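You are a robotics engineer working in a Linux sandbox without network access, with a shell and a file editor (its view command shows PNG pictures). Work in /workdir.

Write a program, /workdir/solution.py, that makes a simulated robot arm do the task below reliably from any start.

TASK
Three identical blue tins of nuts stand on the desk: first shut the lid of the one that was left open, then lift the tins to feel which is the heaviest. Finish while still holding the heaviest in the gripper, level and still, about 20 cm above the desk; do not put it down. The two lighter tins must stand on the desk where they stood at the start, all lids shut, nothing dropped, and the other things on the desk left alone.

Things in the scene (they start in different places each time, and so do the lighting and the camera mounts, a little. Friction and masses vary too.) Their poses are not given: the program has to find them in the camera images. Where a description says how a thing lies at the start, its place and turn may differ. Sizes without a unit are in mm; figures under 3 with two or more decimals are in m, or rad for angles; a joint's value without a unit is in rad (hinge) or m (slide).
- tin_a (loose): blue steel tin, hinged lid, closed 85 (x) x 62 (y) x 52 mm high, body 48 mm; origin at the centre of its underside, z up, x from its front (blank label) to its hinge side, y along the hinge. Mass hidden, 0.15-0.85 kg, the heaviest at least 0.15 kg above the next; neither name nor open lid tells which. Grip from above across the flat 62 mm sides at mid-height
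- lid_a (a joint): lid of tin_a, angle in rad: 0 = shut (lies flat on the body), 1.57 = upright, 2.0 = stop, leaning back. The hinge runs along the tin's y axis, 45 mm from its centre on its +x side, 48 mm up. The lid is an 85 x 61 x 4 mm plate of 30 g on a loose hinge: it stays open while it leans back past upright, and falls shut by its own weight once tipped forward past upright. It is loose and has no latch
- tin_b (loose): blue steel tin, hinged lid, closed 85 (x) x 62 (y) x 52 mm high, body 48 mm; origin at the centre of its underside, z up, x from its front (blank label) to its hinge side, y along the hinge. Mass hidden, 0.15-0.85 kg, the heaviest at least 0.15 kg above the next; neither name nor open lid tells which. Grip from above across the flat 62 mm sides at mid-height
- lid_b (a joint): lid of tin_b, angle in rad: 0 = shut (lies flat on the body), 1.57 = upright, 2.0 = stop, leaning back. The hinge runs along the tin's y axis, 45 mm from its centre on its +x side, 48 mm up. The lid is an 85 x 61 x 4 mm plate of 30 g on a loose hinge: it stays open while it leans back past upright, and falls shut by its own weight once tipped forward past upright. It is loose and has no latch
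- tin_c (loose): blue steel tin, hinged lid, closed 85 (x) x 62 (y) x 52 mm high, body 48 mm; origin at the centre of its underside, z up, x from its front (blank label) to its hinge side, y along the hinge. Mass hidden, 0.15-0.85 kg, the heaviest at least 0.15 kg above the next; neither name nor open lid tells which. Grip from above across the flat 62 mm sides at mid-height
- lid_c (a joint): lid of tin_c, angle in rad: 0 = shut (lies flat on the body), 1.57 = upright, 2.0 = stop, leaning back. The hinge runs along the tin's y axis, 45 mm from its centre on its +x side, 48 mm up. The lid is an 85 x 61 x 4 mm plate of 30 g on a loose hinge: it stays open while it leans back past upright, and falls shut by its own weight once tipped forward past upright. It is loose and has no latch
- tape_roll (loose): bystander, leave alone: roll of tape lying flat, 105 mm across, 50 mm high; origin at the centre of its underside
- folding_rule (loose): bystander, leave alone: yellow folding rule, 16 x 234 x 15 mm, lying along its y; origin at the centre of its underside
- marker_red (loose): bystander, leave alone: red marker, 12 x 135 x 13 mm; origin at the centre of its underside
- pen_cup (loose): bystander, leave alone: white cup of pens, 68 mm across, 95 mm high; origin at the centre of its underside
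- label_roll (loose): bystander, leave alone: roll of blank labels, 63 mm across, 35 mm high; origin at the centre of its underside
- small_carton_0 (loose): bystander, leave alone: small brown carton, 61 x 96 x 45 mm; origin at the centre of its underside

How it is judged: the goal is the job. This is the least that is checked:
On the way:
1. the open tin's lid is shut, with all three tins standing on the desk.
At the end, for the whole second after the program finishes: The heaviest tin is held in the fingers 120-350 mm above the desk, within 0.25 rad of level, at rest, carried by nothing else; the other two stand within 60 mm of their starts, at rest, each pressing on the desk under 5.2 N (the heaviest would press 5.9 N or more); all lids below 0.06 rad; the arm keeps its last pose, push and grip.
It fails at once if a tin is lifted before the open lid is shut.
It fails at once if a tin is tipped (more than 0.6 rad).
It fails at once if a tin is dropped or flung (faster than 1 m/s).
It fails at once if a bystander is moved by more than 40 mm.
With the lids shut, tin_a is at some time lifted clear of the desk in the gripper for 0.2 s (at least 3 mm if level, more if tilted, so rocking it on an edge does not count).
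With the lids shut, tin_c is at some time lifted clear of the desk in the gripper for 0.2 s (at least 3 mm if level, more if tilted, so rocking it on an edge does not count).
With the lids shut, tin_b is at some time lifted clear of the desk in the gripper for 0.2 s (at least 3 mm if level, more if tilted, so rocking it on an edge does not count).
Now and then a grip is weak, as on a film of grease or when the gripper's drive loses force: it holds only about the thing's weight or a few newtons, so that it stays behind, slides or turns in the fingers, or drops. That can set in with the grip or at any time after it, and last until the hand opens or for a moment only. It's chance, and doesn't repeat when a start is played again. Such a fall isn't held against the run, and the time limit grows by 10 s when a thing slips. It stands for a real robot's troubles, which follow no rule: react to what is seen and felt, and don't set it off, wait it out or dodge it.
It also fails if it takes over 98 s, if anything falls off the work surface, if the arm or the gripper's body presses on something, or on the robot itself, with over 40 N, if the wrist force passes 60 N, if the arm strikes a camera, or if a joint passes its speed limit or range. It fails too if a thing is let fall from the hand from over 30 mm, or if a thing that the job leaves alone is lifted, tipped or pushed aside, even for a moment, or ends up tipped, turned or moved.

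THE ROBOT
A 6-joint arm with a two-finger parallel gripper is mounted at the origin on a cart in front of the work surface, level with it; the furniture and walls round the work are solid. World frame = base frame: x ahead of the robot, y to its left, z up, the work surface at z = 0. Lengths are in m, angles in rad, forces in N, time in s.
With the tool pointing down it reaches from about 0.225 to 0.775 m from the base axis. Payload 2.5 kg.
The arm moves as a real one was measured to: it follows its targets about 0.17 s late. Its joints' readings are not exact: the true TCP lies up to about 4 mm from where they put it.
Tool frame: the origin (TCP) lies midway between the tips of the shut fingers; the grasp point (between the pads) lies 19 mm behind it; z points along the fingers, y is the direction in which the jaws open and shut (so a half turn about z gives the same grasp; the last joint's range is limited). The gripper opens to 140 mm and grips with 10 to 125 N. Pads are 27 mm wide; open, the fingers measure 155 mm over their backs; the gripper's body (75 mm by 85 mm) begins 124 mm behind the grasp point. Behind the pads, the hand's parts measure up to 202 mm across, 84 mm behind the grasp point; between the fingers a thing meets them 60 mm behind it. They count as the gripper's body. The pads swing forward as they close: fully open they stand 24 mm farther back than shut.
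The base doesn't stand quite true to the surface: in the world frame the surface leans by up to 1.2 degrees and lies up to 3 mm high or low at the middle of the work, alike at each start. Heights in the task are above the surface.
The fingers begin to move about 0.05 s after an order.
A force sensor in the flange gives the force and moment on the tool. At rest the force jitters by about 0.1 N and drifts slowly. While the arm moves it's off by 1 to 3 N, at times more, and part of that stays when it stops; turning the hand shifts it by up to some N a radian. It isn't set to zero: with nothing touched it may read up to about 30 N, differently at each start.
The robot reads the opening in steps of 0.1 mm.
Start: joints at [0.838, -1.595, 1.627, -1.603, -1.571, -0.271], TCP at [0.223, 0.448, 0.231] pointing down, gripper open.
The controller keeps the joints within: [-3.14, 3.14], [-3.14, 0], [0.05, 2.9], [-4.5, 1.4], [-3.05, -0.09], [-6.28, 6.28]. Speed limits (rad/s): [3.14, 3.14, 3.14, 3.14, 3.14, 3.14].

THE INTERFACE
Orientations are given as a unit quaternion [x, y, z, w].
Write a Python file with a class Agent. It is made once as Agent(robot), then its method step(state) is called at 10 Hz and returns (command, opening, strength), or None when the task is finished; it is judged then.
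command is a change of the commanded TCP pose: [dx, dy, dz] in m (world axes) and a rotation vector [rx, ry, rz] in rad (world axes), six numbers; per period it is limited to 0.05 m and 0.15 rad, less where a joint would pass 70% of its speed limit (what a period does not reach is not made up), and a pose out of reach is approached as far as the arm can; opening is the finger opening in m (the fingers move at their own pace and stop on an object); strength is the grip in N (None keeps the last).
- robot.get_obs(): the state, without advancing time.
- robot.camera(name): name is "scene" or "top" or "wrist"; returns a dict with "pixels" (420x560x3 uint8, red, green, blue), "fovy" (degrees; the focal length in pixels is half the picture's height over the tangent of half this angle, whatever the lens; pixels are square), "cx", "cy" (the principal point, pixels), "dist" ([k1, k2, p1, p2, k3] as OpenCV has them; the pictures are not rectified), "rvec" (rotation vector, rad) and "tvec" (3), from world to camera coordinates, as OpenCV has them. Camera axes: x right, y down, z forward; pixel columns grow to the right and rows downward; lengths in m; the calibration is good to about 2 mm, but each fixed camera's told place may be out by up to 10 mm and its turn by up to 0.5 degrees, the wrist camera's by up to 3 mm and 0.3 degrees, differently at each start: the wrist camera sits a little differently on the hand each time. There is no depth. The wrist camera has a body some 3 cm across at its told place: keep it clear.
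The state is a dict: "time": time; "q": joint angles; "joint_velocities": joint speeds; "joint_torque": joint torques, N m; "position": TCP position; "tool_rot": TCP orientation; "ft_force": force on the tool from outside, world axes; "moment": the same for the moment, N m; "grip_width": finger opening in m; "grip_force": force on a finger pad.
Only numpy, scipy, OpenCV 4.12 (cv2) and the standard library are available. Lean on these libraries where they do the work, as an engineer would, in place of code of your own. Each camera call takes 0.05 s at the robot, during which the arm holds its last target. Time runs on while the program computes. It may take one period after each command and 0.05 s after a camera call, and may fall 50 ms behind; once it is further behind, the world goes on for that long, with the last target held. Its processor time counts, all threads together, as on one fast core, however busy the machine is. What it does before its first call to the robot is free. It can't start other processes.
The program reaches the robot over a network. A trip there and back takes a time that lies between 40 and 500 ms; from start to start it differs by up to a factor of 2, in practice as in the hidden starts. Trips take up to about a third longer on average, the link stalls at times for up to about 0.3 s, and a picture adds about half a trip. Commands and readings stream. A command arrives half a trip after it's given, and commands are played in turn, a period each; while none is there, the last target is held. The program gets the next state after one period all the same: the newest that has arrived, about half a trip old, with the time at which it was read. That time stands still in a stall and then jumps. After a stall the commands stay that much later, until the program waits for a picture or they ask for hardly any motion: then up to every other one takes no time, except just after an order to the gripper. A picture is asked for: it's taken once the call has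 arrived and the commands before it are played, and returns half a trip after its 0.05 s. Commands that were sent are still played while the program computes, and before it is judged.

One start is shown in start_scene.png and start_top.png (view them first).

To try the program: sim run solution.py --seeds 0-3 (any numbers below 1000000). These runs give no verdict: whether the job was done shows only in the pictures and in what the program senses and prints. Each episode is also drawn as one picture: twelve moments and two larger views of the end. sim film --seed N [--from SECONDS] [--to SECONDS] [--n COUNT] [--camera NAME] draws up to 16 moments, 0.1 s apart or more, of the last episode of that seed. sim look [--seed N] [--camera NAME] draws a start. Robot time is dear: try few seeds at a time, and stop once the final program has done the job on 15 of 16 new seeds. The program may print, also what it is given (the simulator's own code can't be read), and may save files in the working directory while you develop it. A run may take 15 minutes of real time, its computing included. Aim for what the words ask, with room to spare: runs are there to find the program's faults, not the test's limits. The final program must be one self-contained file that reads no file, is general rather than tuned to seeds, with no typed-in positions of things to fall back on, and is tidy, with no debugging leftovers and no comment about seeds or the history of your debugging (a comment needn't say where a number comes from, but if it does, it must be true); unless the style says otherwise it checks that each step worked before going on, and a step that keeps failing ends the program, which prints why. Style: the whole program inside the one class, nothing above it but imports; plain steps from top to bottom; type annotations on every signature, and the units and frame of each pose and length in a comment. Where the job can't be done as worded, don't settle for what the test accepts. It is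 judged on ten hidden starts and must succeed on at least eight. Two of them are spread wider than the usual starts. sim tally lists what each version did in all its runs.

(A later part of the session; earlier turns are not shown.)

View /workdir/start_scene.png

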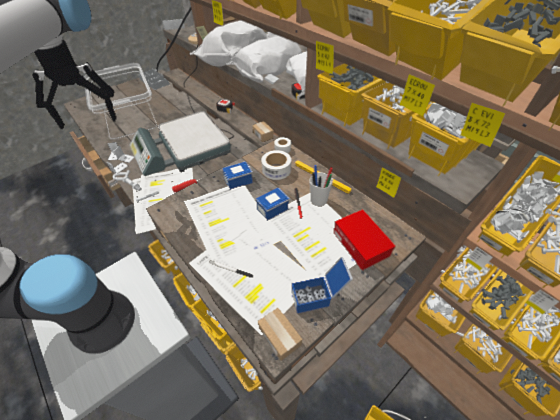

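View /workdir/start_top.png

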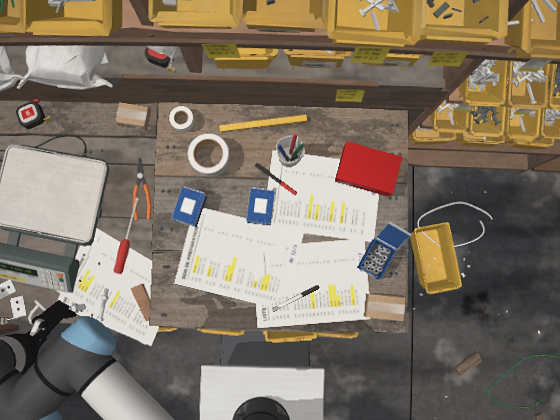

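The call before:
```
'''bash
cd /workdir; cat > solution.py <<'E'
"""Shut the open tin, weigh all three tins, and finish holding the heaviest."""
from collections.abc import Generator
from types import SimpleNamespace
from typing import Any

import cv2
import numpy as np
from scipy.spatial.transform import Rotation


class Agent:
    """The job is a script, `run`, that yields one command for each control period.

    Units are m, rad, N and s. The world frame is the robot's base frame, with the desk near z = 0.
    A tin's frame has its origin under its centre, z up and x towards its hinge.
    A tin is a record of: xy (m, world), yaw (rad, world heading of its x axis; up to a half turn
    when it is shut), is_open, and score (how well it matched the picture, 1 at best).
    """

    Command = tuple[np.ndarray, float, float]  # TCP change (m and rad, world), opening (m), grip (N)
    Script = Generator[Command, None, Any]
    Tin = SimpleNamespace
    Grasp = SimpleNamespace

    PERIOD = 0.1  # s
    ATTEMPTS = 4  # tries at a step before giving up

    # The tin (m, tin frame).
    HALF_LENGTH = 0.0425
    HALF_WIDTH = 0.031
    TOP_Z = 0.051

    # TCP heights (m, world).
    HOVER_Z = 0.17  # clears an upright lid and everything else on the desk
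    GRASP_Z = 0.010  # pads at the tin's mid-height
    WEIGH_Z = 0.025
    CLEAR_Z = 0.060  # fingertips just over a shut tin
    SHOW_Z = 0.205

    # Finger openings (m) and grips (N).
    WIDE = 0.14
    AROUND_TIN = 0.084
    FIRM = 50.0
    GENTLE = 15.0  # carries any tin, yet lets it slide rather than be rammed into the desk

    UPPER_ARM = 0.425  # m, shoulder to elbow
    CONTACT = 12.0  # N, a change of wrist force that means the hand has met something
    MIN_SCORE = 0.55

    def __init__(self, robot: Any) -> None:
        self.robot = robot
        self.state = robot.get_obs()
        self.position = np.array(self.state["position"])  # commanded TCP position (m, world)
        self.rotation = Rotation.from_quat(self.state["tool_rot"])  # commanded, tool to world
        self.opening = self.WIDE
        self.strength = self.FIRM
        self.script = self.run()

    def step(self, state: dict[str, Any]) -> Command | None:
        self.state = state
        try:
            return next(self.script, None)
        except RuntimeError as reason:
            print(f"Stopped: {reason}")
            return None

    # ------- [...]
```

```text
top 1.27 [0.4375 0.0125] 0.31 0 s0.86 | [ 0.495  -0.1849] -0.35 0 s0.82 | [0.595 0.085] -0.66 1 s0.80 | [0.7    0.0225] 2.64 1 s0.54 | [0.6775 0.105 ] 4.19 1 s0.49 | [ 0.615 -0.005] 1.06 1 s0.46 | [ 0.42   -0.1525] -0.39 1 s0.45 | [ 0.36   -0.0125] 0.33 1 s0.43 | [ 0.57   -0.2102] 2.81 1 s0.42 | [0.51   0.0425] 3.57 1 s0.41 | [ 0.465  -0.1075] -1.29 1 s0.37 | [ 0.5675 -0.1475] 3.69 1 s0.37 | [ 0.4175 -0.21  ] 0.41 1 s0.37 | [0.3624 0.0475] -0.53 1 s0.35 | [ 0.5125 -0.02  ] 2.63 1 s0.35 | [ 0.4025 -0.0625] 1.25 1 s0.35 | [0.4724 0.0877] 4.36 1 s0.35 | [ 0.5324 -0.2575] 1.97 1 s0.35 | [ 0.5203 -0.105 ] 4.38 1 s0.32 | [ 0.4674 -0.2424] 1.41 1 s0.32
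scene 1.28 [ 0.49  -0.185] -0.37 0 s0.79 | [0.4325 0.0175] 0.31 0 s0.76 | [ 0.535  -0.0109] 1.07 1 s0.55 | [0.62  0.145] 4.11 1 s0.54 | [0.4956 0.035 ] 0.26 1 s0.52 | [ 0.355  -0.0344] 0.40 1 s0.51 | [ 0.435  -0.2575] 0.97 1 s0.49 | [0.6476 0.0174] 2.01 1 s0.48 | [0.6553 0.1125] 3.73 1 s0.53 | [ 0.42  -0.075] 1.59 1 s0.47 | [ 0.4025 -0.1825] -0.28 1 s0.46 | [0.505  0.0949] -0.77 1 s0.46 | [ 0.5975 -0.0164] 2.09 1 s0.45 | [ 0.4913 -0.275 ] 1.57 1 s0.44 | [0.54  0.145] -0.80 1 s0.43 | [ 0.4775 -0.0575] 2.17 1 s0.42 | [ 0.5649 -0.2125] 2.81 1 s0.42 | [0.3433 0.0076] -0.05 1 s0.43 | [0.705  0.0325] 2.13 1 s0.38 | [0.5725 0.085 ] 0.88 0 s0.37 | [0.3924 0.0725] -1.36 1 s0.35 | [ 0.4954 -0.115 ] 4.39 1 s0.33 | [ 0.565  -0.1525] 3.64 1 s0.33 | [ 0.4125 -0.1561] -0.35 1 s0.45
wrist 0.98 [0.44   0.0575] 3.11 1 s0.40 | [0.3275 0.0653] -0.10 1 s0.40 | [0.3625 0.0074] 1.39 1 s0.34 | [0.3625 0.1125] -1.04 1 s0.33
wrist 1.26 [0.585 0.09 ] -0.66 1 s0.86 | [0.425  0.0125] 0.31 0 s0.77 | [ 0.485 -0.195] 1.29 1 s0.52 | [0.6899 0.05  ] 3.26 1 s0.51 | [0.5825 0.0125] 0.51 1 s0.50 | [ 0.5    -0.0875] 4.48 1 s0.47 | [ 0.42  -0.125] -0.32 1 s0.46 | [0.5075 0.0534] 3.52 1 s0.45 | [ 0.565  -0.1425] 3.25 1 s0.43 | [0.665  0.0999] 4.09 1 s0.45 | [0.4175 0.0925] -1.28 1 s0.43 | [ 0.35 -0.01] 0.31 1 s0.41 | [ 0.6199 -0.0153] 1.49 1 s0.47 | [0.36  0.065] -0.71 1 s0.38 | [ 0.505 -0.01 ] 2.72 1 s0.37 | [ 0.5449 -0.2025] 2.19 1 s0.36 | [0.6776 0.0113] 2.45 1 s0.49 | [ 0.3925 -0.0601] 1.25 1 s0.33 | [ 0.455  -0.0426] 1.79 1 s0.32
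top 1.29 [0.4375 0.0125] 0.31 0 s0.85 | [ 0.495  -0.1849] -0.35 0 s0.82 | [0.595 0.085] -0.66 1 s0.80 | [0.7    0.0225] 2.64 1 s0.54 | [0.6775 0.105 ] 4.19 1 s0.48 | [ 0.615 -0.005] 1.06 1 s0.46 | [ 0.42   -0.1525] -0.39 1 s0.45 | [ 0.57   -0.2102] 2.81 1 s0.42 | [0.51   0.0425] 3.55 1 s0.40 | [ 0.375 -0.045] 0.84 1 s0.38 | [ 0.465  -0.1075] -1.29 1 s0.37 | [0.355 0.04 ] -0.42 1 s0.36 | [ 0.5675 -0.1475] 3.69 1 s0.37 | [ 0.4175 -0.21  ] 0.41 1 s0.37 | [ 0.5125 -0.02  ] 2.64 1 s0.35 | [ 0.5324 -0.2575] 1.97 1 s0.35 | [0.471 0.085] 4.35 1 s0.34 | [0.4001 0.0727] -1.25 1 s0.33 | [ 0.5203 -0.105 ] 4.38 1 s0.32 | [ 0.4674 -0.2424] 1.41 1 s0.32 | [ 0.4523 -0.0503] 2.07 1 s0.31
wrist 1.32 [0.4275 0.0175] 0.32 0 s0.84 | [ 0.4875 -0.1825] -0.32 0 s0.81 | [0.5725 0.09  ] 0.94 0 s0.59 | [ 0.4625 -0.055 ] 1.90 1 s0.44 | [0.69  0.075] 3.25 1 s0.43 | [ 0.4125 -0.155 ] -0.32 1 s0.43 | [ 0.565  -0.2075] 2.81 1 s0.43 | [ 0.35   -0.0099] 0.33 1 s0.43 | [0.505  0.0424] 3.44 1 s0.41 | [ 0.39 -0.06] 1.16 1 s0.39 | [ 0.5   -0.105] 4.38 1 s0.39 | [ 0.505  -0.0148] 2.73 1 s0.39 | [0.655 0.125] 4.22 1 s0.37 | [ 0.56  -0.145] 3.67 1 s0.37 | [0.6725 0.015 ] 2.28 1 s0.36 | [0.4675 0.0875] 4.29 1 s0.35 | [0.3525 0.05  ] -0.51 1 s0.35 | [0.605 0.17 ] 4.40 1 s0.34 | [ 0.5275 -0.2525] 1.98 1 s0.34 | [ 0.415 -0.215] 0.51 1 s0.34 | [0.6125 0.0125] 1.26 1 s0.34 | [ 0.4675 -0.2475] 1.24 1 s0.31 | [0.4027 0.0824] -1.24 1 s0.31
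wrist 1.11 [ 0.4875 -0.1825] -0.32 0 s0.84 | [0.4275 0.015 ] 0.33 0 s0.64 | [ 0.4975 -0.0975] 4.60 1 s0.48 | [0.5725 0.09  ] 0.91 0 s0.46 | [ 0.41   -0.1574] -0.33 1 s0.43 | [ 0.565  -0.2075] 2.82 1 s0.42 | [0.505 0.04 ] 3.46 1 s0.42 | [ 0.5188 -0.1001] 4.32 1 s0.47 | [ 0.44   -0.1075] -0.91 1 s0.41 | [0.4675 0.0875] 4.30 1 s0.36 | [ 0.5025 -0.0175] 2.63 1 s0.35 | [ 0.4126 -0.215 ] 0.51 1 s0.34 | [ 0.5283 -0.2525] 2.00 1 s0.33
scene 1.29 [ 0.49  -0.185] -0.37 0 s0.79 | [0.4325 0.0175] 0.30 0 s0.75 | [ 0.5325 -0.01  ] 1.05 1 s0.55 | [0.62  0.145] 4.11 1 s0.54 | [ 0.355 -0.035] 0.37 1 s0.51 | [0.495 0.035] 0.27 1 s0.52 | [ 0.435  -0.2575] 0.97 1 s0.49 | [ 0.6125 -0.01  ] 2.34 1 s0.49 | [ 0.4351 -0.075 ] 1.83 1 s0.48 | [0.6551 0.112 ] 3.73 1 s0.53 | [ 0.4025 -0.1825] -0.29 1 s0.46 | [0.6599 0.025 ] 2.22 1 s0.46 | [0.505  0.0949] -0.77 1 s0.46 | [ 0.4913 -0.275 ] 1.57 1 s0.44 | [0.54  0.145] -0.80 1 s0.43 | [ 0.565  -0.2125] 2.81 1 s0.42 | [0.343  0.0069] -0.05 1 s0.43 | [0.5726 0.0825] 0.94 0 s0.37 | [ 0.4875 -0.05  ] 2.23 1 s0.42 | [0.7175 0.05  ] 2.52 1 s0.36 | [0.3924 0.0725] -1.36 1 s0.35 | [ 0.4974 -0.1149] 4.37 1 s0.33 | [ 0.5649 -0.15  ] 3.66 1 s0.33
wrist 1.16 [0.4275 0.015 ] 0.32 0 s0.89 | [ 0.4875 -0.1825] -0.32 0 s0.84 | [ 0.4975 -0.0975] 4.60 1 s0.48 | [0.5725 0.09  ] 0.91 0 s0.46 | [ 0.41   -0.1575] -0.32 1 s0.43 | [ 0.35   -0.0103] 0.32 1 s0.42 | [ 0.565  -0.2075] 2.82 1 s0.42 | [ 0.5192 -0.1006] 4.32 1 s0.47 | [0.505 0.04 ] 3.46 1 s0.42 | [ 0.44   -0.1075] -0.91 1 s0.40 | [0.4673 0.0875] 4.30 1 s0.36 | [ 0.5024 -0.0175] 2.63 1 s0.36 | [ 0.3874 -0.0575] 1.16 1 s0.35 | [0.3525 0.05  ] -0.54 1 s0.34 | [ 0.4126 -0.215 ] 0.51 1 s0.34 | [ 0.5302 -0.2528] 2.02 1 s0.33 | [0.4075 0.0825] -1.25 1 s0.31
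[0.426 0.014] 0.31 0 s0.89 | [ 0.35  -0.012] 0.35 1 s0.43 | [0.504 0.04 ] 3.46 1 s0.42 | [0.572 0.092] 1.06 0 s0.45 | [ 0.5021 -0.1039] 4.43 1 s0.53 | [ 0.5002 -0.02  ] 2.61 1 s0.36 | [0.4798 0.0783] 4.11 1 s0.37 | [ 0.3635 -0.0443] 0.84 1 s0.37 | [0.352 0.05 ] -0.52 1 s0.34 | [ 0.4248 -0.134 ] -0.36 1 s0.49 | [0.406 0.082] -1.25 1 s0.31 0.5104814179999995
1 [0.4375 0.0125] 0.31 0 s0.86 | [ 0.495  -0.1849] -0.35 0 s0.82 | [0.595 0.085] -0.66 1 s0.80 | [0.7    0.0225] 2.64 1 s0.54 | [0.6775 0.105 ] 4.19 1 s0.49 | [ 0.615 -0.005] 1.06 1 s0.46 | [ 0.42   -0.1525] -0.39 1 s0.45 | [ 0.36   -0.0125] 0.33 1 s0.43 | [ 0.57   -0.2102] 2.81 1 s0.42 | [0.51   0.0425] 3.57 1 s0.41 | [ 0.465  -0.1075] -1.29 1 s0.37 | [ 0.5675 -0.1475] 3.69 1 s0.37 | [ 0.4175 -0.21  ] 0.41 1 s0.37 | [0.3624 0.0475] -0.53 1 s0.35 | [ 0.5125 -0.02  ] 2.63 1 s0.35 | [ 0.3975 -0.06  ] 1.17 1 s0.35 | [0.4724 0.0877] 4.36 1 s0.35 | [ 0.5324 -0.2575] 1.97 1 s0.35 | [ 0.5203 -0.105 ] 4.38 1 s0.32 | [ 0.4674 -0.2424] 1.41 1 s0.32
2 [ 0.47   -0.0075] 0.38 0 s0.86 | [ 0.5075 -0.1375] 0.18 0 s0.86 | [0.49  0.145] -0.27 1 s0.85 | [0.6075 0.1175] 2.83 1 s0.52 | [0.545  0.0249] 3.54 1 s0.43 | [ 0.4275 -0.1525] 0.21 1 s0.43 | [ 0.395  -0.0375] 0.39 1 s0.44 | [0.5575 0.1975] 4.50 1 s0.42 | [ 0.585 -0.12 ] 3.36 1 s0.42 | [0.495  0.0725] 4.48 1 s0.40 | [ 0.48   -0.0775] 1.91 1 s0.37 | [ 0.5477 -0.0675] 4.29 1 s0.36 | [ 0.4602 -0.2025] 1.05 1 s0.36 | [0.3922 0.0176] -0.40 1 s0.36 | [ 0.5775 -0.1775] 2.53 1 s0.35 | [0.56 0.07] 1.79 1 s0.40 | [ 0.5226 -0.205 ] 1.78 1 s0.32
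3 [ 0.455 -0.18 ] -0.42 1 s0.83 | [0.445 0.11 ] 0.06 0 s0.84 | [0.56 0.2 ] -0.20 0 s0.80 | [ 0.565 -0.235] 2.71 1 s0.54 | [ 0.4775 -0.2651] 1.03 1 s0.46 | [ 0.5425 -0.155 ] 4.19 1 s0.45 | [0.4801 0.215 ] -0.19 1 s0.43 | [0.365 0.105] 0.07 1 s0.43 | [0.525  0.1125] 3.15 1 s0.42 | [0.64  0.185] 2.96 1 s0.42 | [0.605  0.1325] 2.08 1 s0.38 | [0.3925 0.0475] 0.94 1 s0.37 | [0.5025 0.055 ] 2.30 1 s0.36 | [0.515  0.2675] -1.05 1 s0.35 | [0.3623 0.1335] -0.37 1 s0.37 | [0.6325 0.2376] 3.70 1 s0.34 | [0.449  0.0276] 1.62 1 s0.33
4 [0.515  0.0725] 0.20 0 s0.84 | [ 0.5075 -0.205 ] -0.38 0 s0.82 | [0.3925 0.24  ] 0.41 1 s0.80 | [0.4976 0.3   ] 3.66 1 s0.52 | [0.41   0.3225] -0.94 1 s0.48 | [0.4974 0.2351] 2.54 1 s0.45 | [ 0.4325 -0.1725] -0.39 1 s0.45 | [0.435  0.0575] 0.19 1 s0.44 | [0.5925 0.09  ] 3.36 1 s0.43 | [ 0.5825 -0.237 ] 2.75 1 s0.42 | [0.4425 0.2073] 1.52 1 s0.37 | [ 0.475 -0.13 ] -1.25 1 s0.37 | [0.4675 0.0075] 1.04 1 s0.37 | [ 0.5875 -0.1826] 3.51 1 s0.36 | [ 0.43 -0.23] 0.41 1 s0.36 | [0.585 0.03 ] 2.51 1 s0.36 | [0.4277 0.071 ] -0.05 1 s0.39 | [ 0.54 -0.28] 1.88 1 s0.34 | [0.5525 0.145 ] 4.30 1 s0.34 | [0.53  0.005] 1.78 1 s0.33 | [ 0.5374 -0.1426] 4.31 1 s0.33 | [ 0.4773 -0.2623] 1.35 1 s0.32
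5 [ 0.4825 -0.06  ] -0.22 0 s0.85 | [ 0.485  -0.2625] -0.32 1 s0.83 | [0.445  0.2325] -0.12 0 s0.80 | [ 0.5975 -0.3175] 2.64 1 s0.55 | [ 0.5175 -0.3451] 1.13 1 s0.51 | [ 0.5625 -0.2274] 4.41 1 s0.49 | [0.365 0.24 ] -0.11 1 s0.44 | [ 0.405  -0.0425] -0.22 1 s0.44 | [0.525  0.2175] 2.95 1 s0.44 | [ 0.5625 -0.0776] 2.92 1 s0.43 | [0.4925 0.165 ] 2.10 1 s0.39 | [0.4225 0.1575] 1.44 1 s0.40 | [ 0.5951 -0.2549] 3.74 1 s0.47 | [ 0.4125 -0.1025] 0.63 1 s0.36 | [0.3925 0.295 ] -0.95 1 s0.36 | [0.5125 0.28  ] 3.87 1 s0.36 | [0.445 0.01 ] -1.15 1 s0.36 | [ 0.5251 -0.13  ] 2.03 1 s0.35 | [ 0.555 -0.02 ] 3.75 1 s0.35 | [0.4515 0.3025] 4.59 1 s0.32 | [ 0.4596 -0.1375] 1.33 1 s0.31 | [0.5    0.0175] 4.50 1 s0.30
6 [ 0.5275 -0.135 ] 0.14 0 s0.83 | [0.5575 0.14  ] -0.22 0 s0.80 | [0.4975 0.0024] 0.04 1 s0.76 | [0.6175 0.005 ] 3.15 1 s0.54 | [ 0.4475 -0.1425] 0.10 1 s0.45 | [0.48   0.1575] -0.23 1 s0.45 | [ 0.5625 -0.0625] 1.68 1 s0.44 | [0.5625 0.0675] 4.61 1 s0.44 | [0.635  0.1177] 2.85 1 s0.43 | [ 0.6073 -0.125 ] 3.26 1 s0.42 | [ 0.5075 -0.0675] -1.51 1 s0.43 | [0.4875 0.0975] 0.61 1 s0.39 | [ 0.4798 -0.1975] 1.04 1 s0.36 | [0.5175 0.2125] -1.15 1 s0.35 | [0.6325 0.1754] 3.66 1 s0.35 | [ 0.5925 -0.1825] 2.41 1 s0.34 | [0.5775 0.2075] 4.49 1 s0.32
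7 [0.5025 0.095 ] -0.24 0 s0.85 | [ 0.47   -0.2275] -0.21 0 s0.83 | [0.6275 0.1349] 0.20 1 s0.83 | [0.75   0.1675] 3.45 1 s0.55 | [0.6725 0.2075] -1.23 1 s0.50 | [0.705  0.0875] 1.78 1 s0.48 | [ 0.3925 -0.21  ] -0.23 1 s0.43 | [0.425  0.1125] -0.23 1 s0.43 | [0.58   0.0775] 2.92 1 s0.42 | [ 0.5475 -0.245 ] 2.93 1 s0.42 | [0.4325 0.055 ] 0.62 1 s0.35 | [ 0.4    -0.2676] 0.60 1 s0.35 | [ 0.4275 -0.1575] -1.11 1 s0.35 | [ 0.5375 -0.1852] 3.78 1 s0.35 | [0.5425 0.025 ] 2.00 1 s0.34 | [0.4625 0.165 ] -1.14 1 s0.34 | [ 0.5075 -0.3   ] 1.99 1 s0.33 | [0.5525 0.155 ] 4.09 1 s0.32 | [ 0.4825 -0.15  ] 4.52 1 s0.30
8 [ 0.485  -0.0925] -0.05 0 s0.87 | [0.5275 0.1   ] 0.11 0 s0.84 | [0.6325 0.2925] -0.06 1 s0.75 | [0.7625 0.3025] 3.25 1 s0.54 | [0.7    0.3577] -1.57 1 s0.51 | [0.6925 0.2324] 1.46 1 s0.49 | [0.445 0.09 ] 0.10 1 s0.45 | [ 0.4025 -0.09  ] -0.00 1 s0.44 | [0.6075 0.1075] 3.25 1 s0.43 | [ 0.565 -0.095] 3.14 1 s0.43 | [0.7472 0.2526] 2.30 1 s0.48 | [ 0.545  -0.0375] 3.98 1 s0.37 | [ 0.425  -0.1475] 0.84 1 s0.37 | [0.5875 0.045 ] 2.34 1 s0.37 | [0.4775 0.0325] 1.05 1 s0.36 | [ 0.418  -0.0435] -0.73 1 s0.37 | [0.4602 0.1475] -0.73 1 s0.36 | [0.58 0.16] 4.08 1 s0.36 | [ 0.5375 -0.1549] 2.19 1 s0.35 | [0.5329 0.17  ] -1.46 1 s0.34 | [ 0.4617 -0.1725] 1.44 1 s0.33
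11 [ 0.48   -0.0325] 0.05 0 s0.85 | [0.5276 0.1275] -0.01 1 s0.82 | [ 0.45 -0.23] -0.62 0 s0.81 | [0.65  0.135] 3.25 1 s0.54 | [0.5825 0.19  ] -1.46 1 s0.46 | [0.6025 0.0675] 1.78 1 s0.46 | [ 0.3875 -0.1775] -0.72 1 s0.45 | [ 0.4    -0.0325] 0.00 1 s0.43 | [ 0.515  -0.2775] 2.51 1 s0.42 | [ 0.56 -0.03] 3.14 1 s0.41 | [ 0.4525 -0.15  ] 4.61 1 s0.36 | [ 0.53   -0.2178] 3.38 1 s0.37 | [ 0.3709 -0.1954] -0.33 1 s0.40 | [ 0.3974 -0.0547] 0.32 1 s0.38 | [ 0.54   -0.0875] 2.30 1 s0.34 | [0.42  0.025] -0.84 1 s0.34 | [ 0.4675 -0.3103] 1.70 1 s0.34 | [0.535 0.03 ] 4.08 1 s0.34 | [ 0.4075 -0.285 ] 0.94 1 s0.32
12 [ 0.475 -0.295] -0.66 0 s0.79 | [0.545  0.1975] -0.63 0 s0.77 | [ 0.44   -0.0126] -0.37 1 s0.82 | [ 0.555 -0.055] 2.81 1 s0.54 | [ 0.4099 -0.245 ] -0.62 1 s0.47 | [0.4775 0.245 ] -0.63 1 s0.43 | [0.515 0.03 ] 4.40 1 s0.43 | [0.6075 0.15  ] 2.51 1 s0.42 | [ 0.54   -0.3425] 2.51 1 s0.42 | [ 0.4725 -0.0975] 1.25 1 s0.42 | [0.5025 0.1325] 0.94 1 s0.40 | [ 0.4975 -0.225 ] 4.20 1 s0.40 | [0.46  0.185] 0.20 1 s0.39 | [ 0.555  -0.2825] 3.35 1 s0.38 | [0.5575 0.115 ] 1.70 1 s0.39 | [ 0.3925 -0.305 ] 0.20 1 s0.36 | [ 0.4825 -0.38  ] 1.58 1 s0.35 | [0.5173 0.2789] -1.34 1 s0.36 | [0.625  0.2075] 3.35 1 s0.34 | [0.5825 0.255 ] 4.08 1 s0.31
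13 [0.535 0.065] -0.09 0 s0.84 | [ 0.4475 -0.1376] -0.30 0 s0.83 | [0.5475 0.1851] -0.34 1 s0.76 | [0.665  0.1525] 2.83 1 s0.52 | [0.615 0.235] 4.60 1 s0.45 | [0.455  0.0725] -0.10 1 s0.44 | [ 0.37   -0.1125] -0.32 1 s0.44 | [0.6226 0.1124] 1.80 1 s0.43 | [ 0.5225 -0.1625] 2.85 1 s0.42 | [0.615  0.0528] 2.96 1 s0.41 | [0.5601 0.1275] 0.73 1 s0.37 | [0.4775 0.01  ] 0.84 1 s0.35 | [ 0.4075 -0.0675] -1.16 1 s0.36 | [0.48  0.125] -0.93 1 s0.36 | [ 0.375  -0.1749] 0.56 1 s0.35 | [ 0.4875 -0.21  ] 1.99 1 s0.35 | [ 0.5825 -0.    ] 2.10 1 s0.35 | [ 0.52  -0.105] 3.66 1 s0.34 | [ 0.4674 -0.0725] 4.42 1 s0.32 | [0.6596 0.2121] 3.75 1 s0.39 | [ 0.425 -0.215] 1.27 1 s0.30
14 [ 0.49  -0.075] -0.42 0 s0.85 | [0.5025 0.13  ] 0.37 1 s0.87 | [ 0.5525 -0.265 ] -0.23 0 s0.80 | [0.615  0.1825] 3.57 1 s0.55 | [0.53 0.21] -1.04 1 s0.49 | [0.5875 0.1   ] 2.00 1 s0.47 | [ 0.475 -0.24 ] -0.30 1 s0.45 | [ 0.4175 -0.0425] -0.43 1 s0.44 | [ 0.565  -0.1075] 2.75 1 s0.42 | [ 0.6325 -0.2825] 2.93 1 s0.42 | [ 0.5525 -0.1875] 4.52 1 s0.38 | [ 0.4775 -0.3   ] 0.52 1 s0.37 | [ 0.6275 -0.2297] 3.66 1 s0.37 | [ 0.4125 -0.1025] 0.42 1 s0.36 | [ 0.4575 -0.    ] -1.25 1 s0.35 | [ 0.6012 -0.3326] 2.11 1 s0.34 | [ 0.565  -0.0424] 3.66 1 s0.34 | [ 0.475 -0.145] 1.14 1 s0.33 | [ 0.53   -0.3275] 1.48 1 s0.32
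15 [0.5975 0.075 ] 0.67 0 s0.83 | [ 0.4775 -0.18  ] 0.51 0 s0.82 | [0.4275 0.095 ] -0.17 1 s0.83 | [0.5449 0.1024] 3.45 1 s0.50 | [0.5325 0.025 ] 0.63 1 s0.47 | [ 0.4075 -0.22  ] 0.52 1 s0.43 | [0.49  0.155] 4.61 1 s0.43 | [ 0.5475 -0.1376] 3.68 1 s0.43 | [0.6625 0.1225] 3.77 1 s0.42 | [0.4725 0.0275] 1.28 1 s0.40 | [ 0.5 -0.1] 4.51 1 s0.37 | [ 0.3975 -0.16  ] -0.30 1 s0.37 | [ 0.5825 -0.01  ] 1.50 1 s0.36 | [ 0.44   -0.1149] -1.07 1 s0.36 | [ 0.5575 -0.1975] 2.83 1 s0.35 | [ 0.455  -0.2575] 1.37 1 s0.35 | [0.605 0.155] -1.57 1 s0.35 | [0.68   0.0675] 2.97 1 s0.34 | [0.6276 0.0174] 2.35 1 s0.33 | [ 0.5125 -0.24  ] 2.09 1 s0.31
16 [ 0.4425 -0.23  ] -0.12 0 s0.87 | [0.55  0.125] -0.31 0 s0.83 | [ 0.475 -0.035] 0.28 1 s0.79 | [ 0.5925 -0.005 ] 3.37 1 s0.54 | [ 0.3625 -0.2225] -0.11 1 s0.44 | [ 0.5225 -0.24  ] 3.03 1 s0.44 | [0.4725 0.15  ] -0.33 1 s0.43 | [0.625  0.0974] 2.81 1 s0.43 | [ 0.54 -0.08] 1.68 1 s0.42 | [0.5025 0.0375] -1.05 1 s0.42 | [0.5701 0.039 ] 4.12 1 s0.41 | [ 0.395 -0.165] -1.05 1 s0.36 | [ 0.5075 -0.18  ] 3.88 1 s0.36 | [0.625  0.1575] 3.66 1 s0.35 | [0.4724 0.095 ] 0.46 1 s0.36 | [ 0.375  -0.2773] 0.71 1 s0.35 | [0.5147 0.1975] -1.22 1 s0.34 | [ 0.495  -0.2925] 2.19 1 s0.35 | [ 0.4451 -0.15  ] 4.62 1 s0.31
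17 [ 0.515 -0.09 ] -0.17 0 s0.85 | [0.5875 0.025 ] 0.62 0 s0.84 | [0.425 0.235] 0.42 1 s0.83 | [0.5325 0.2975] 3.67 1 s0.54 | [0.4474 0.32  ] -1.04 1 s0.49 | [0.515  0.2174] 2.19 1 s0.46 | [ 0.525  -0.0275] 0.74 1 s0.46 | [ 0.4375 -0.075 ] -0.21 1 s0.44 | [0.6525 0.0725] 3.79 1 s0.43 | [ 0.595 -0.105] 2.96 1 s0.42 | [ 0.585 -0.04 ] 3.87 1 s0.37 | [0.5074 0.0325] -0.20 1 s0.36 | [ 0.45  -0.135] 0.70 1 s0.36 | [0.595 0.105] -1.57 1 s0.35 | [0.6692 0.0175] 2.96 1 s0.35 | [ 0.5625 -0.155 ] 2.10 1 s0.35 | [ 0.4628 -0.03  ] -0.94 1 s0.36 | [0.5375 0.0875] -0.94 1 s0.31 | [ 0.4988 -0.1675] 1.39 1 s0.30
18 [ 0.5425 -0.2925] 0.09 0 s0.86 | [0.475 0.23 ] 0.13 0 s0.85 | [0.515 0.005] 0.25 1 s0.75 | [0.6325 0.035 ] 3.37 1 s0.54 | [ 0.4625 -0.3   ] 0.08 1 s0.43 | [0.395 0.22 ] 0.12 1 s0.43 | [0.555 0.24 ] 3.25 1 s0.42 | [ 0.6225 -0.285 ] 3.25 1 s0.42 | [0.5575 0.0875] -1.36 1 s0.41 | [ 0.575  -0.0423] 1.56 1 s0.41 | [ 0.4825 -0.2376] -0.80 1 s0.35 | [0.535 0.175] 2.31 1 s0.35 | [0.47 0.16] 1.68 1 s0.34 | [ 0.5975 -0.2325] 4.07 1 s0.34 | [0.3913 0.239 ] -0.15 1 s0.37 | [0.53  0.295] 4.09 1 s0.34 | [ 0.4875 -0.3525] 0.93 1 s0.34 | [ 0.6279 -0.0131] 2.54 1 s0.41 | [ 0.605  -0.3473] 2.34 1 s0.33
19 [0.5375 0.15  ] -0.59 0 s0.76 | [ 0.5025 -0.2325] 0.07 0 s0.75 | [ 0.47   -0.0225] 0.24 1 s0.75 | [0.5875 0.0025] 3.33 1 s0.54 | [ 0.54  -0.075] 1.78 1 s0.44 | [0.5124 0.055 ] -1.34 1 s0.44 | [ 0.42 -0.24] 0.10 1 s0.43 | [0.4725 0.195 ] -0.59 1 s0.43 | [0.6025 0.105 ] 2.52 1 s0.42 | [ 0.58   -0.2275] 3.25 1 s0.41 | [ 0.48 -0.16] -1.48 1 s0.39 | [0.47  0.105] 0.64 1 s0.38 | [ 0.555 -0.17 ] 4.08 1 s0.37 | [ 0.4475 -0.295 ] 0.94 1 s0.34 | [0.62   0.1623] 3.37 1 s0.34 | [ 0.5625 -0.2875] 2.34 1 s0.34 | [0.5225 0.2325] -1.46 1 s0.33
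20 [0.4675 0.0275] -0.28 0 s0.85 | [ 0.4975 -0.1625] -0.21 0 s0.83 | [0.4924 0.1575] -0.43 1 s0.77 | [0.6025 0.1125] 2.71 1 s0.50 | [ 0.42  -0.145] -0.24 1 s0.44 | [0.39   0.0451] -0.21 1 s0.42 | [ 0.5775 -0.18  ] 2.93 1 s0.42 | [0.5425 0.0025] 2.82 1 s0.41 | [0.5625 0.2   ] 4.39 1 s0.41 | [0.5818 0.0873] 2.02 1 s0.42 | [0.4697 0.0925] 4.28 1 s0.38 | [ 0.46  -0.095] -1.15 1 s0.35 | [ 0.4144 -0.1566] 0.01 1 s0.40 | [ 0.3975 -0.015 ] 0.63 1 s0.34 | [ 0.5699 -0.1226] 3.76 1 s0.34 | [ 0.507 -0.045] 1.98 1 s0.34 | [ 0.5451 -0.23  ] 2.09 1 s0.34 | [ 0.4826 -0.23  ] 1.35 1 s0.32
21 [ 0.4375 -0.2275] 0.06 0 s0.84 | [0.4925 0.21  ] -0.08 0 s0.80 | [ 0.4925 -0.0075] -0.14 1 s0.76 | [ 0.6125 -0.025 ] 3.03 1 s0.54 | [0.4125 0.21  ] -0.01 1 s0.43 | [0.565  0.0475] 4.50 1 s0.43 | [ 0.5425 -0.085 ] 1.45 1 s0.43 | [0.5725 0.2025] 3.04 1 s0.42 | [ 0.3575 -0.235 ] 0.10 1 s0.42 | [ 0.515 -0.22 ] 3.25 1 s0.41 | [0.4725 0.1375] 1.46 1 s0.39 | [0.5375 0.14  ] 2.08 1 s0.38 | [0.412  0.2276] -0.34 1 s0.39 | [ 0.3775 -0.1726] -0.84 1 s0.34 | [0.5525 0.265 ] 3.97 1 s0.34 | [ 0.3825 -0.2874] 0.93 1 s0.34 | [ 0.495  -0.2825] 2.31 1 s0.33 | [ 0.4926 -0.1703] 4.04 1 s0.33 | [0.4898 0.2777] 4.56 1 s0.31
22 [ 0.5375 -0.195 ] -0.15 0 s0.82 | [0.415 0.26 ] -0.29 0 s0.81 | [0.44 0.09] -0.11 1 s0.78 | [0.56 0.08] 3.04 1 s0.52 | [ 0.46 -0.18] -0.21 1 s0.44 | [0.4923 0.2374] 2.85 1 s0.44 | [0.3375 0.2809] -0.27 1 s0.43 | [ 0.6175 -0.205 ] 3.03 1 s0.42 | [0.5299 0.0324] 2.04 1 s0.40 | [0.5    0.1525] 4.64 1 s0.39 | [0.385 0.19 ] 1.25 1 s0.39 | [0.4449 0.1825] 1.87 1 s0.37 | [0.465  0.0375] 0.88 1 s0.37 | [ 0.5   -0.125] -1.16 1 s0.36 | [ 0.4699 -0.2375] 0.63 1 s0.36 | [0.49  0.295] 3.66 1 s0.35 | [0.375 0.33 ] -1.14 1 s0.35 | [ 0.595  -0.1425] 3.98 1 s0.35 | [ 0.5934 -0.2575] 2.21 1 s0.35 | [ 0.5335 -0.2649] 1.42 1 s0.32 | [0.34   0.2226] 0.52 1 s0.38 | [0.44   0.3249] 4.42 1 s0.32
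23 [0.56  0.045] -0.12 1 s0.79 | [0.3925 0.2399] 0.18 0 s0.78 | [ 0.4875 -0.2325] 0.14 0 s0.76 | [0.6825 0.0375] 3.14 1 s0.55 | [0.6275 0.1025] 4.61 1 s0.47 | [ 0.615 -0.025] 1.46 1 s0.46 | [0.315  0.2225] 0.19 1 s0.44 | [ 0.41   -0.2475] 0.21 1 s0.43 | [0.4725 0.2546] 3.34 1 s0.43 | [ 0.565  -0.2175] 3.34 1 s0.42 | [ 0.4601 -0.16  ] -1.36 1 s0.39 | [0.4125 0.165 ] 1.76 1 s0.39 | [0.4649 0.195 ] 2.52 1 s0.38 | [0.3476 0.17  ] 1.05 1 s0.38 | [ 0.5349 -0.165 ] 4.15 1 s0.37 | [0.3225 0.28  ] -0.61 1 s0.35 | [ 0.4425 -0.2975] 1.05 1 s0.35 | [ 0.5525 -0.28  ] 2.41 1 s0.34 | [0.4425 0.3046] 4.15 1 s0.34 | [0.3716 0.3049] -1.36 1 s0.32 | [ 0.4048 -0.2153] -0.27 1 s0.40
24 [0.48   0.1125] 0.08 0 s0.85 | [ 0.515 -0.14 ] -0.06 1 s0.83 | [0.55   0.2175] -0.06 0 s0.81 | [ 0.635 -0.155] 3.02 1 s0.54 | [ 0.5625 -0.2099] 1.37 1 s0.47 | [ 0.5875 -0.0825] 4.50 1 s0.46 | [0.47  0.215] 0.02 1 s0.44 | [0.4   0.105] 0.12 1 s0.43 | [0.63   0.2101] 3.06 1 s0.42 | [0.56 0.12] 3.25 1 s0.41 | [0.4275 0.05  ] 0.96 1 s0.36 | [0.49  0.275] -0.84 1 s0.36 | [0.54   0.0575] 2.31 1 s0.35 | [0.4002 0.1154] -0.02 1 s0.41 | [0.61   0.2725] 3.97 1 s0.34 | [0.6075 0.1575] 2.30 1 s0.38 | [0.4988 0.0325] 1.70 1 s0.32 | [0.5477 0.2825] 4.45 1 s0.31
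25 [0.475  0.0575] -0.36 0 s0.82 | [0.44 0.24] -0.01 0 s0.79 | [ 0.555 -0.235] 0.11 1 s0.79 | [ 0.6775 -0.2425] 3.07 1 s0.54 | [ 0.6125 -0.2985] 1.50 1 s0.47 | [ 0.62   -0.1675] 4.61 1 s0.45 | [0.52 0.24] 3.14 1 s0.45 | [0.3575 0.24  ] -0.03 1 s0.45 | [0.4    0.0825] -0.33 1 s0.45 | [0.5525 0.03  ] 2.83 1 s0.43 | [0.4625 0.165 ] 1.74 1 s0.40 | [0.38 0.18] 0.84 1 s0.39 | [0.4025 0.02  ] 0.53 1 s0.37 | [ 0.5151 -0.015 ] 1.99 1 s0.37 | [0.3775 0.295 ] -0.84 1 s0.36 | [0.4984 0.295 ] 3.98 1 s0.36 | [0.55 0.09] 3.66 1 s0.35 | [ 0.4549 -0.01  ] 1.24 1 s0.35 | [0.4224 0.3075] -1.54 1 s0.34
26 [ 0.57  -0.145] -0.22 0 s0.83 | [0.465  0.0025] 0.18 0 s0.83 | [0.465  0.2101] 0.61 1 s0.79 | [0.5601 0.29  ] 3.86 1 s0.55 | [0.4751 0.295 ] -0.85 1 s0.48 | [0.5475 0.195 ] 2.09 1 s0.45 | [ 0.4925 -0.13  ] -0.21 1 s0.43 | [ 0.385 -0.015] 0.21 1 s0.42 | [0.5425 0.0174] 3.34 1 s0.41 | [ 0.6475 -0.1625] 2.93 1 s0.41 | [0.5773 0.2495] 3.04 1 s0.45 | [ 0.5223 -0.0801] -1.04 1 s0.35 | [ 0.5    -0.1875] 0.63 1 s0.35 | [ 0.425 -0.07 ] 1.15 1 s0.34 | [0.395 0.045] -0.64 1 s0.34 | [ 0.6401 -0.1081] 3.74 1 s0.34 | [0.5345 0.0462] 3.84 1 s0.35 | [ 0.6075 -0.215 ] 1.99 1 s0.33 | [ 0.5854 -0.08  ] 4.50 1 s0.32
27 [ 0.5425 -0.125 ] 0.08 0 s0.86 | [0.5776 0.065 ] 0.06 0 s0.85 | [0.4525 0.265 ] 0.04 1 s0.74 | [0.5725 0.2849] 3.33 1 s0.52 | [0.4975 0.335 ] -1.26 1 s0.48 | [0.5525 0.2275] 2.23 1 s0.45 | [0.4975 0.0575] 0.10 1 s0.44 | [ 0.4625 -0.1325] 0.10 1 s0.44 | [0.6575 0.0725] 3.26 1 s0.42 | [ 0.6225 -0.1175] 3.25 1 s0.42 | [0.5005 0.2164] 1.37 1 s0.39 | [ 0.4825 -0.07  ] -0.84 1 s0.36 | [0.5225 0.0025] 0.94 1 s0.36 | [0.5175 0.12  ] -0.83 1 s0.35 | [0.6375 0.01  ] 2.30 1 s0.35 | [ 0.59 -0.06] 4.18 1 s0.35 | [ 0.4893 -0.185 ] 0.94 1 s0.35 | [0.635  0.1273] 4.07 1 s0.35 | [ 0.6025 -0.18  ] 2.30 1 s0.34
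28 [0.58  0.055] -0.27 0 s0.83 | [0.43   0.2175] -0.23 0 s0.81 | [ 0.515 -0.1  ] -0.29 1 s0.78 | [ 0.63   -0.1375] 2.82 1 s0.55 | [ 0.5475 -0.1775] 1.16 1 s0.46 | [ 0.5925 -0.055 ] 4.40 1 s0.45 | [0.5   0.075] -0.23 1 s0.44 | [0.35   0.2325] -0.21 1 s0.43 | [0.5075 0.1999] 2.92 1 s0.43 | [0.6575 0.0375] 2.90 1 s0.42 | [0.475  0.1476] 2.09 1 s0.38 | [0.36   0.1725] 0.63 1 s0.38 | [0.51   0.0125] 0.64 1 s0.37 | [0.4159 0.145 ] 1.34 1 s0.36 | [0.54   0.1275] -1.16 1 s0.35 | [0.4975 0.2601] 3.78 1 s0.35 | [0.65  0.097] 3.76 1 s0.34 | [0.385 0.285] -1.05 1 s0.34
29 [0.4875 0.0225] 0.01 0 s0.85 | [0.49   0.1775] 0.12 1 s0.82 | [ 0.49 -0.21] 0.06 0 s0.79 | [0.61  0.205] 3.35 1 s0.54 | [0.5375 0.2525] -1.37 1 s0.49 | [0.5625 0.1274] 1.76 1 s0.47 | [0.405  0.0225] -0.00 1 s0.45 | [ 0.41   -0.2175] 0.11 1 s0.43 | [0.5675 0.0225] 3.14 1 s0.42 | [ 0.57   -0.2025] 3.24 1 s0.42 | [ 0.47  -0.135] -1.49 1 s0.39 | [ 0.5449 -0.145 ] 4.08 1 s0.37 | [ 0.4275 -0.035 ] 0.84 1 s0.36 | [ 0.4375 -0.2725] 0.96 1 s0.35 | [0.4271 0.0774] -0.83 1 s0.36 | [0.4851 0.1099] -1.48 1 s0.35 | [ 0.55  -0.265] 2.30 1 s0.35 | [ 0.5475 -0.0319] 2.31 1 s0.34 | [ 0.4069 -0.1838] -0.39 1 s0.39 | [ 0.5    -0.0473] 1.60 1 s0.32
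30 [0.4325 0.03  ] -0.10 0 s0.84 | [ 0.4425 -0.1925] -0.12 1 s0.81 | [0.43  0.195] -0.21 0 s0.80 | [ 0.5625 -0.2175] 2.93 1 s0.53 | [ 0.48   -0.2647] 1.16 1 s0.44 | [0.3525 0.2125] -0.22 1 s0.43 | [ 0.545 -0.16 ] 3.99 1 s0.43 | [0.51   0.1775] 2.93 1 s0.43 | [0.3525 0.04  ] -0.12 1 s0.42 | [0.5125 0.0225] 3.04 1 s0.42 | [0.3625 0.15  ] 0.63 1 s0.38 | [0.48  0.125] 2.13 1 s0.38 | [ 0.5159 -0.1392] -1.71 1 s0.41 | [0.42 0.12] 1.36 1 s0.36 | [ 0.4852 -0.03  ] 2.20 1 s0.35 | [ 0.3725 -0.025 ] 0.84 1 s0.35 | [0.5025 0.235 ] 3.76 1 s0.34 | [0.3925 0.265 ] -1.16 1 s0.34
31 [0.4675 0.185 ] -0.33 0 s0.81 | [ 0.5325 -0.155 ] 0.04 0 s0.82 | [0.46   0.0175] -0.17 1 s0.77 | [ 0.5798 -0.    ] 3.02 1 s0.53 | [0.3249 0.4298] 2.75 1 s0.53 | [0.2668 0.3675] 2.01 1 s0.53 | [ 0.4525 -0.1575] 0.03 1 s0.44 | [0.39   0.2075] -0.30 1 s0.44 | [0.5425 0.1588] 2.81 1 s0.42 | [ 0.6125 -0.155 ] 3.14 1 s0.42 | [0.5301 0.0725] 4.51 1 s0.41 | [ 0.5025 -0.0525] 1.26 1 s0.41 | [0.4025 0.135 ] 0.73 1 s0.38 | [0.4825 0.1073] 1.70 1 s0.38 | [ 0.4797 -0.2175] 0.96 1 s0.36 | [ 0.5875 -0.0975] 4.05 1 s0.35 | [0.4275 0.2575] -1.14 1 s0.35 | [ 0.5925 -0.2125] 2.30 1 s0.34 | [0.5425 0.22  ] 3.66 1 s0.34 | [0.4851 0.2525] 4.38 1 s0.31 | [ 0.4674 -0.1074] -0.77 1 s0.37
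32 [0.4375 0.22  ] 0.74 1 s0.87 | [0.5025 0.0676] -0.07 0 s0.84 | [ 0.5275 -0.115 ] 0.35 0 s0.83 | [0.5249 0.3125] 4.00 1 s0.55 | [0.4375 0.3075] -0.73 1 s0.50 | [0.5275 0.2175] 2.31 1 s0.48 | [0.4225 0.075 ] -0.08 1 s0.44 | [ 0.4525 -0.145 ] 0.39 1 s0.43 | [ 0.6025 -0.09  ] 3.47 1 s0.42 | [0.5825 0.06  ] 3.04 1 s0.42 | [ 0.4525 -0.08  ] -0.52 1 s0.38 | [0.4475 0.0075] 0.93 1 s0.36 | [0.445 0.135] -0.93 1 s0.36 | [0.55   0.0025] 2.10 1 s0.35 | [ 0.4853 -0.1855] 1.14 1 s0.36 | [ 0.6  -0.15] 2.62 1 s0.34 | [0.5675 0.1174] 3.88 1 s0.34 | [ 0.5125 -0.0475] -1.24 1 s0.33 | [0.5049 0.13  ] 4.40 1 s0.31
33 [ 0.4725 -0.16  ] -0.00 0 s0.80 | [0.48  0.075] -0.18 1 s0.81 | [0.565  0.2725] -0.10 0 s0.76 | [0.5999 0.06  ] 3.02 1 s0.54 | [0.485 0.27 ] 0.00 1 s0.45 | [ 0.3925 -0.155 ] -0.11 1 s0.45 | [ 0.5525 -0.1624] 3.14 1 s0.45 | [0.545 0.135] 4.60 1 s0.44 | [0.645  0.2625] 3.03 1 s0.43 | [0.5419 0.1975] 1.42 1 s0.43 | [0.545  0.0025] 1.68 1 s0.42 | [ 0.53  -0.105] 3.98 1 s0.40 | [0.605 0.2  ] 2.03 1 s0.40 | [ 0.458 -0.09 ] -1.49 1 s0.39 | [0.5051 0.3275] -0.83 1 s0.37 | [ 0.4125 -0.2175] 0.83 1 s0.35 | [ 0.5305 -0.2175] 2.30 1 s0.35 | [0.6304 0.3225] 3.88 1 s0.34 | [0.5557 0.3425] 4.64 1 s0.35
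34 [ 0.5075 -0.045 ] -0.28 0 s0.87 | [ 0.3975 -0.2425] -0.21 0 s0.81 | [0.585 0.205] -0.39 1 s0.74 | [0.7025 0.17  ] 2.83 1 s0.51 | [0.6575 0.2494] 4.49 1 s0.48 | [0.655  0.1275] 1.77 1 s0.45 | [ 0.3175 -0.225 ] -0.20 1 s0.45 | [ 0.43 -0.02] -0.32 1 s0.44 | [ 0.4751 -0.26  ] 2.92 1 s0.44 | [ 0.585  -0.0675] 2.84 1 s0.43 | [ 0.3999 -0.1675] 4.52 1 s0.40 | [ 0.46 -0.19] 3.91 1 s0.39 | [ 0.4228 -0.0533] 0.20 1 s0.39 | [ 0.3275 -0.285 ] 0.64 1 s0.36 | [0.6257 0.1282] 1.22 1 s0.43 | [ 0.5475 -0.115 ] 1.99 1 s0.35 | [ 0.435  -0.3125] 1.99 1 s0.35 | [0.4675 0.0275] -1.16 1 s0.35 | [ 0.5775 -0.0025] 3.77 1 s0.35 | [ 0.485 -0.11 ] 1.28 1 s0.33 | [ 0.3672 -0.3199] 1.29 1 s0.31
```

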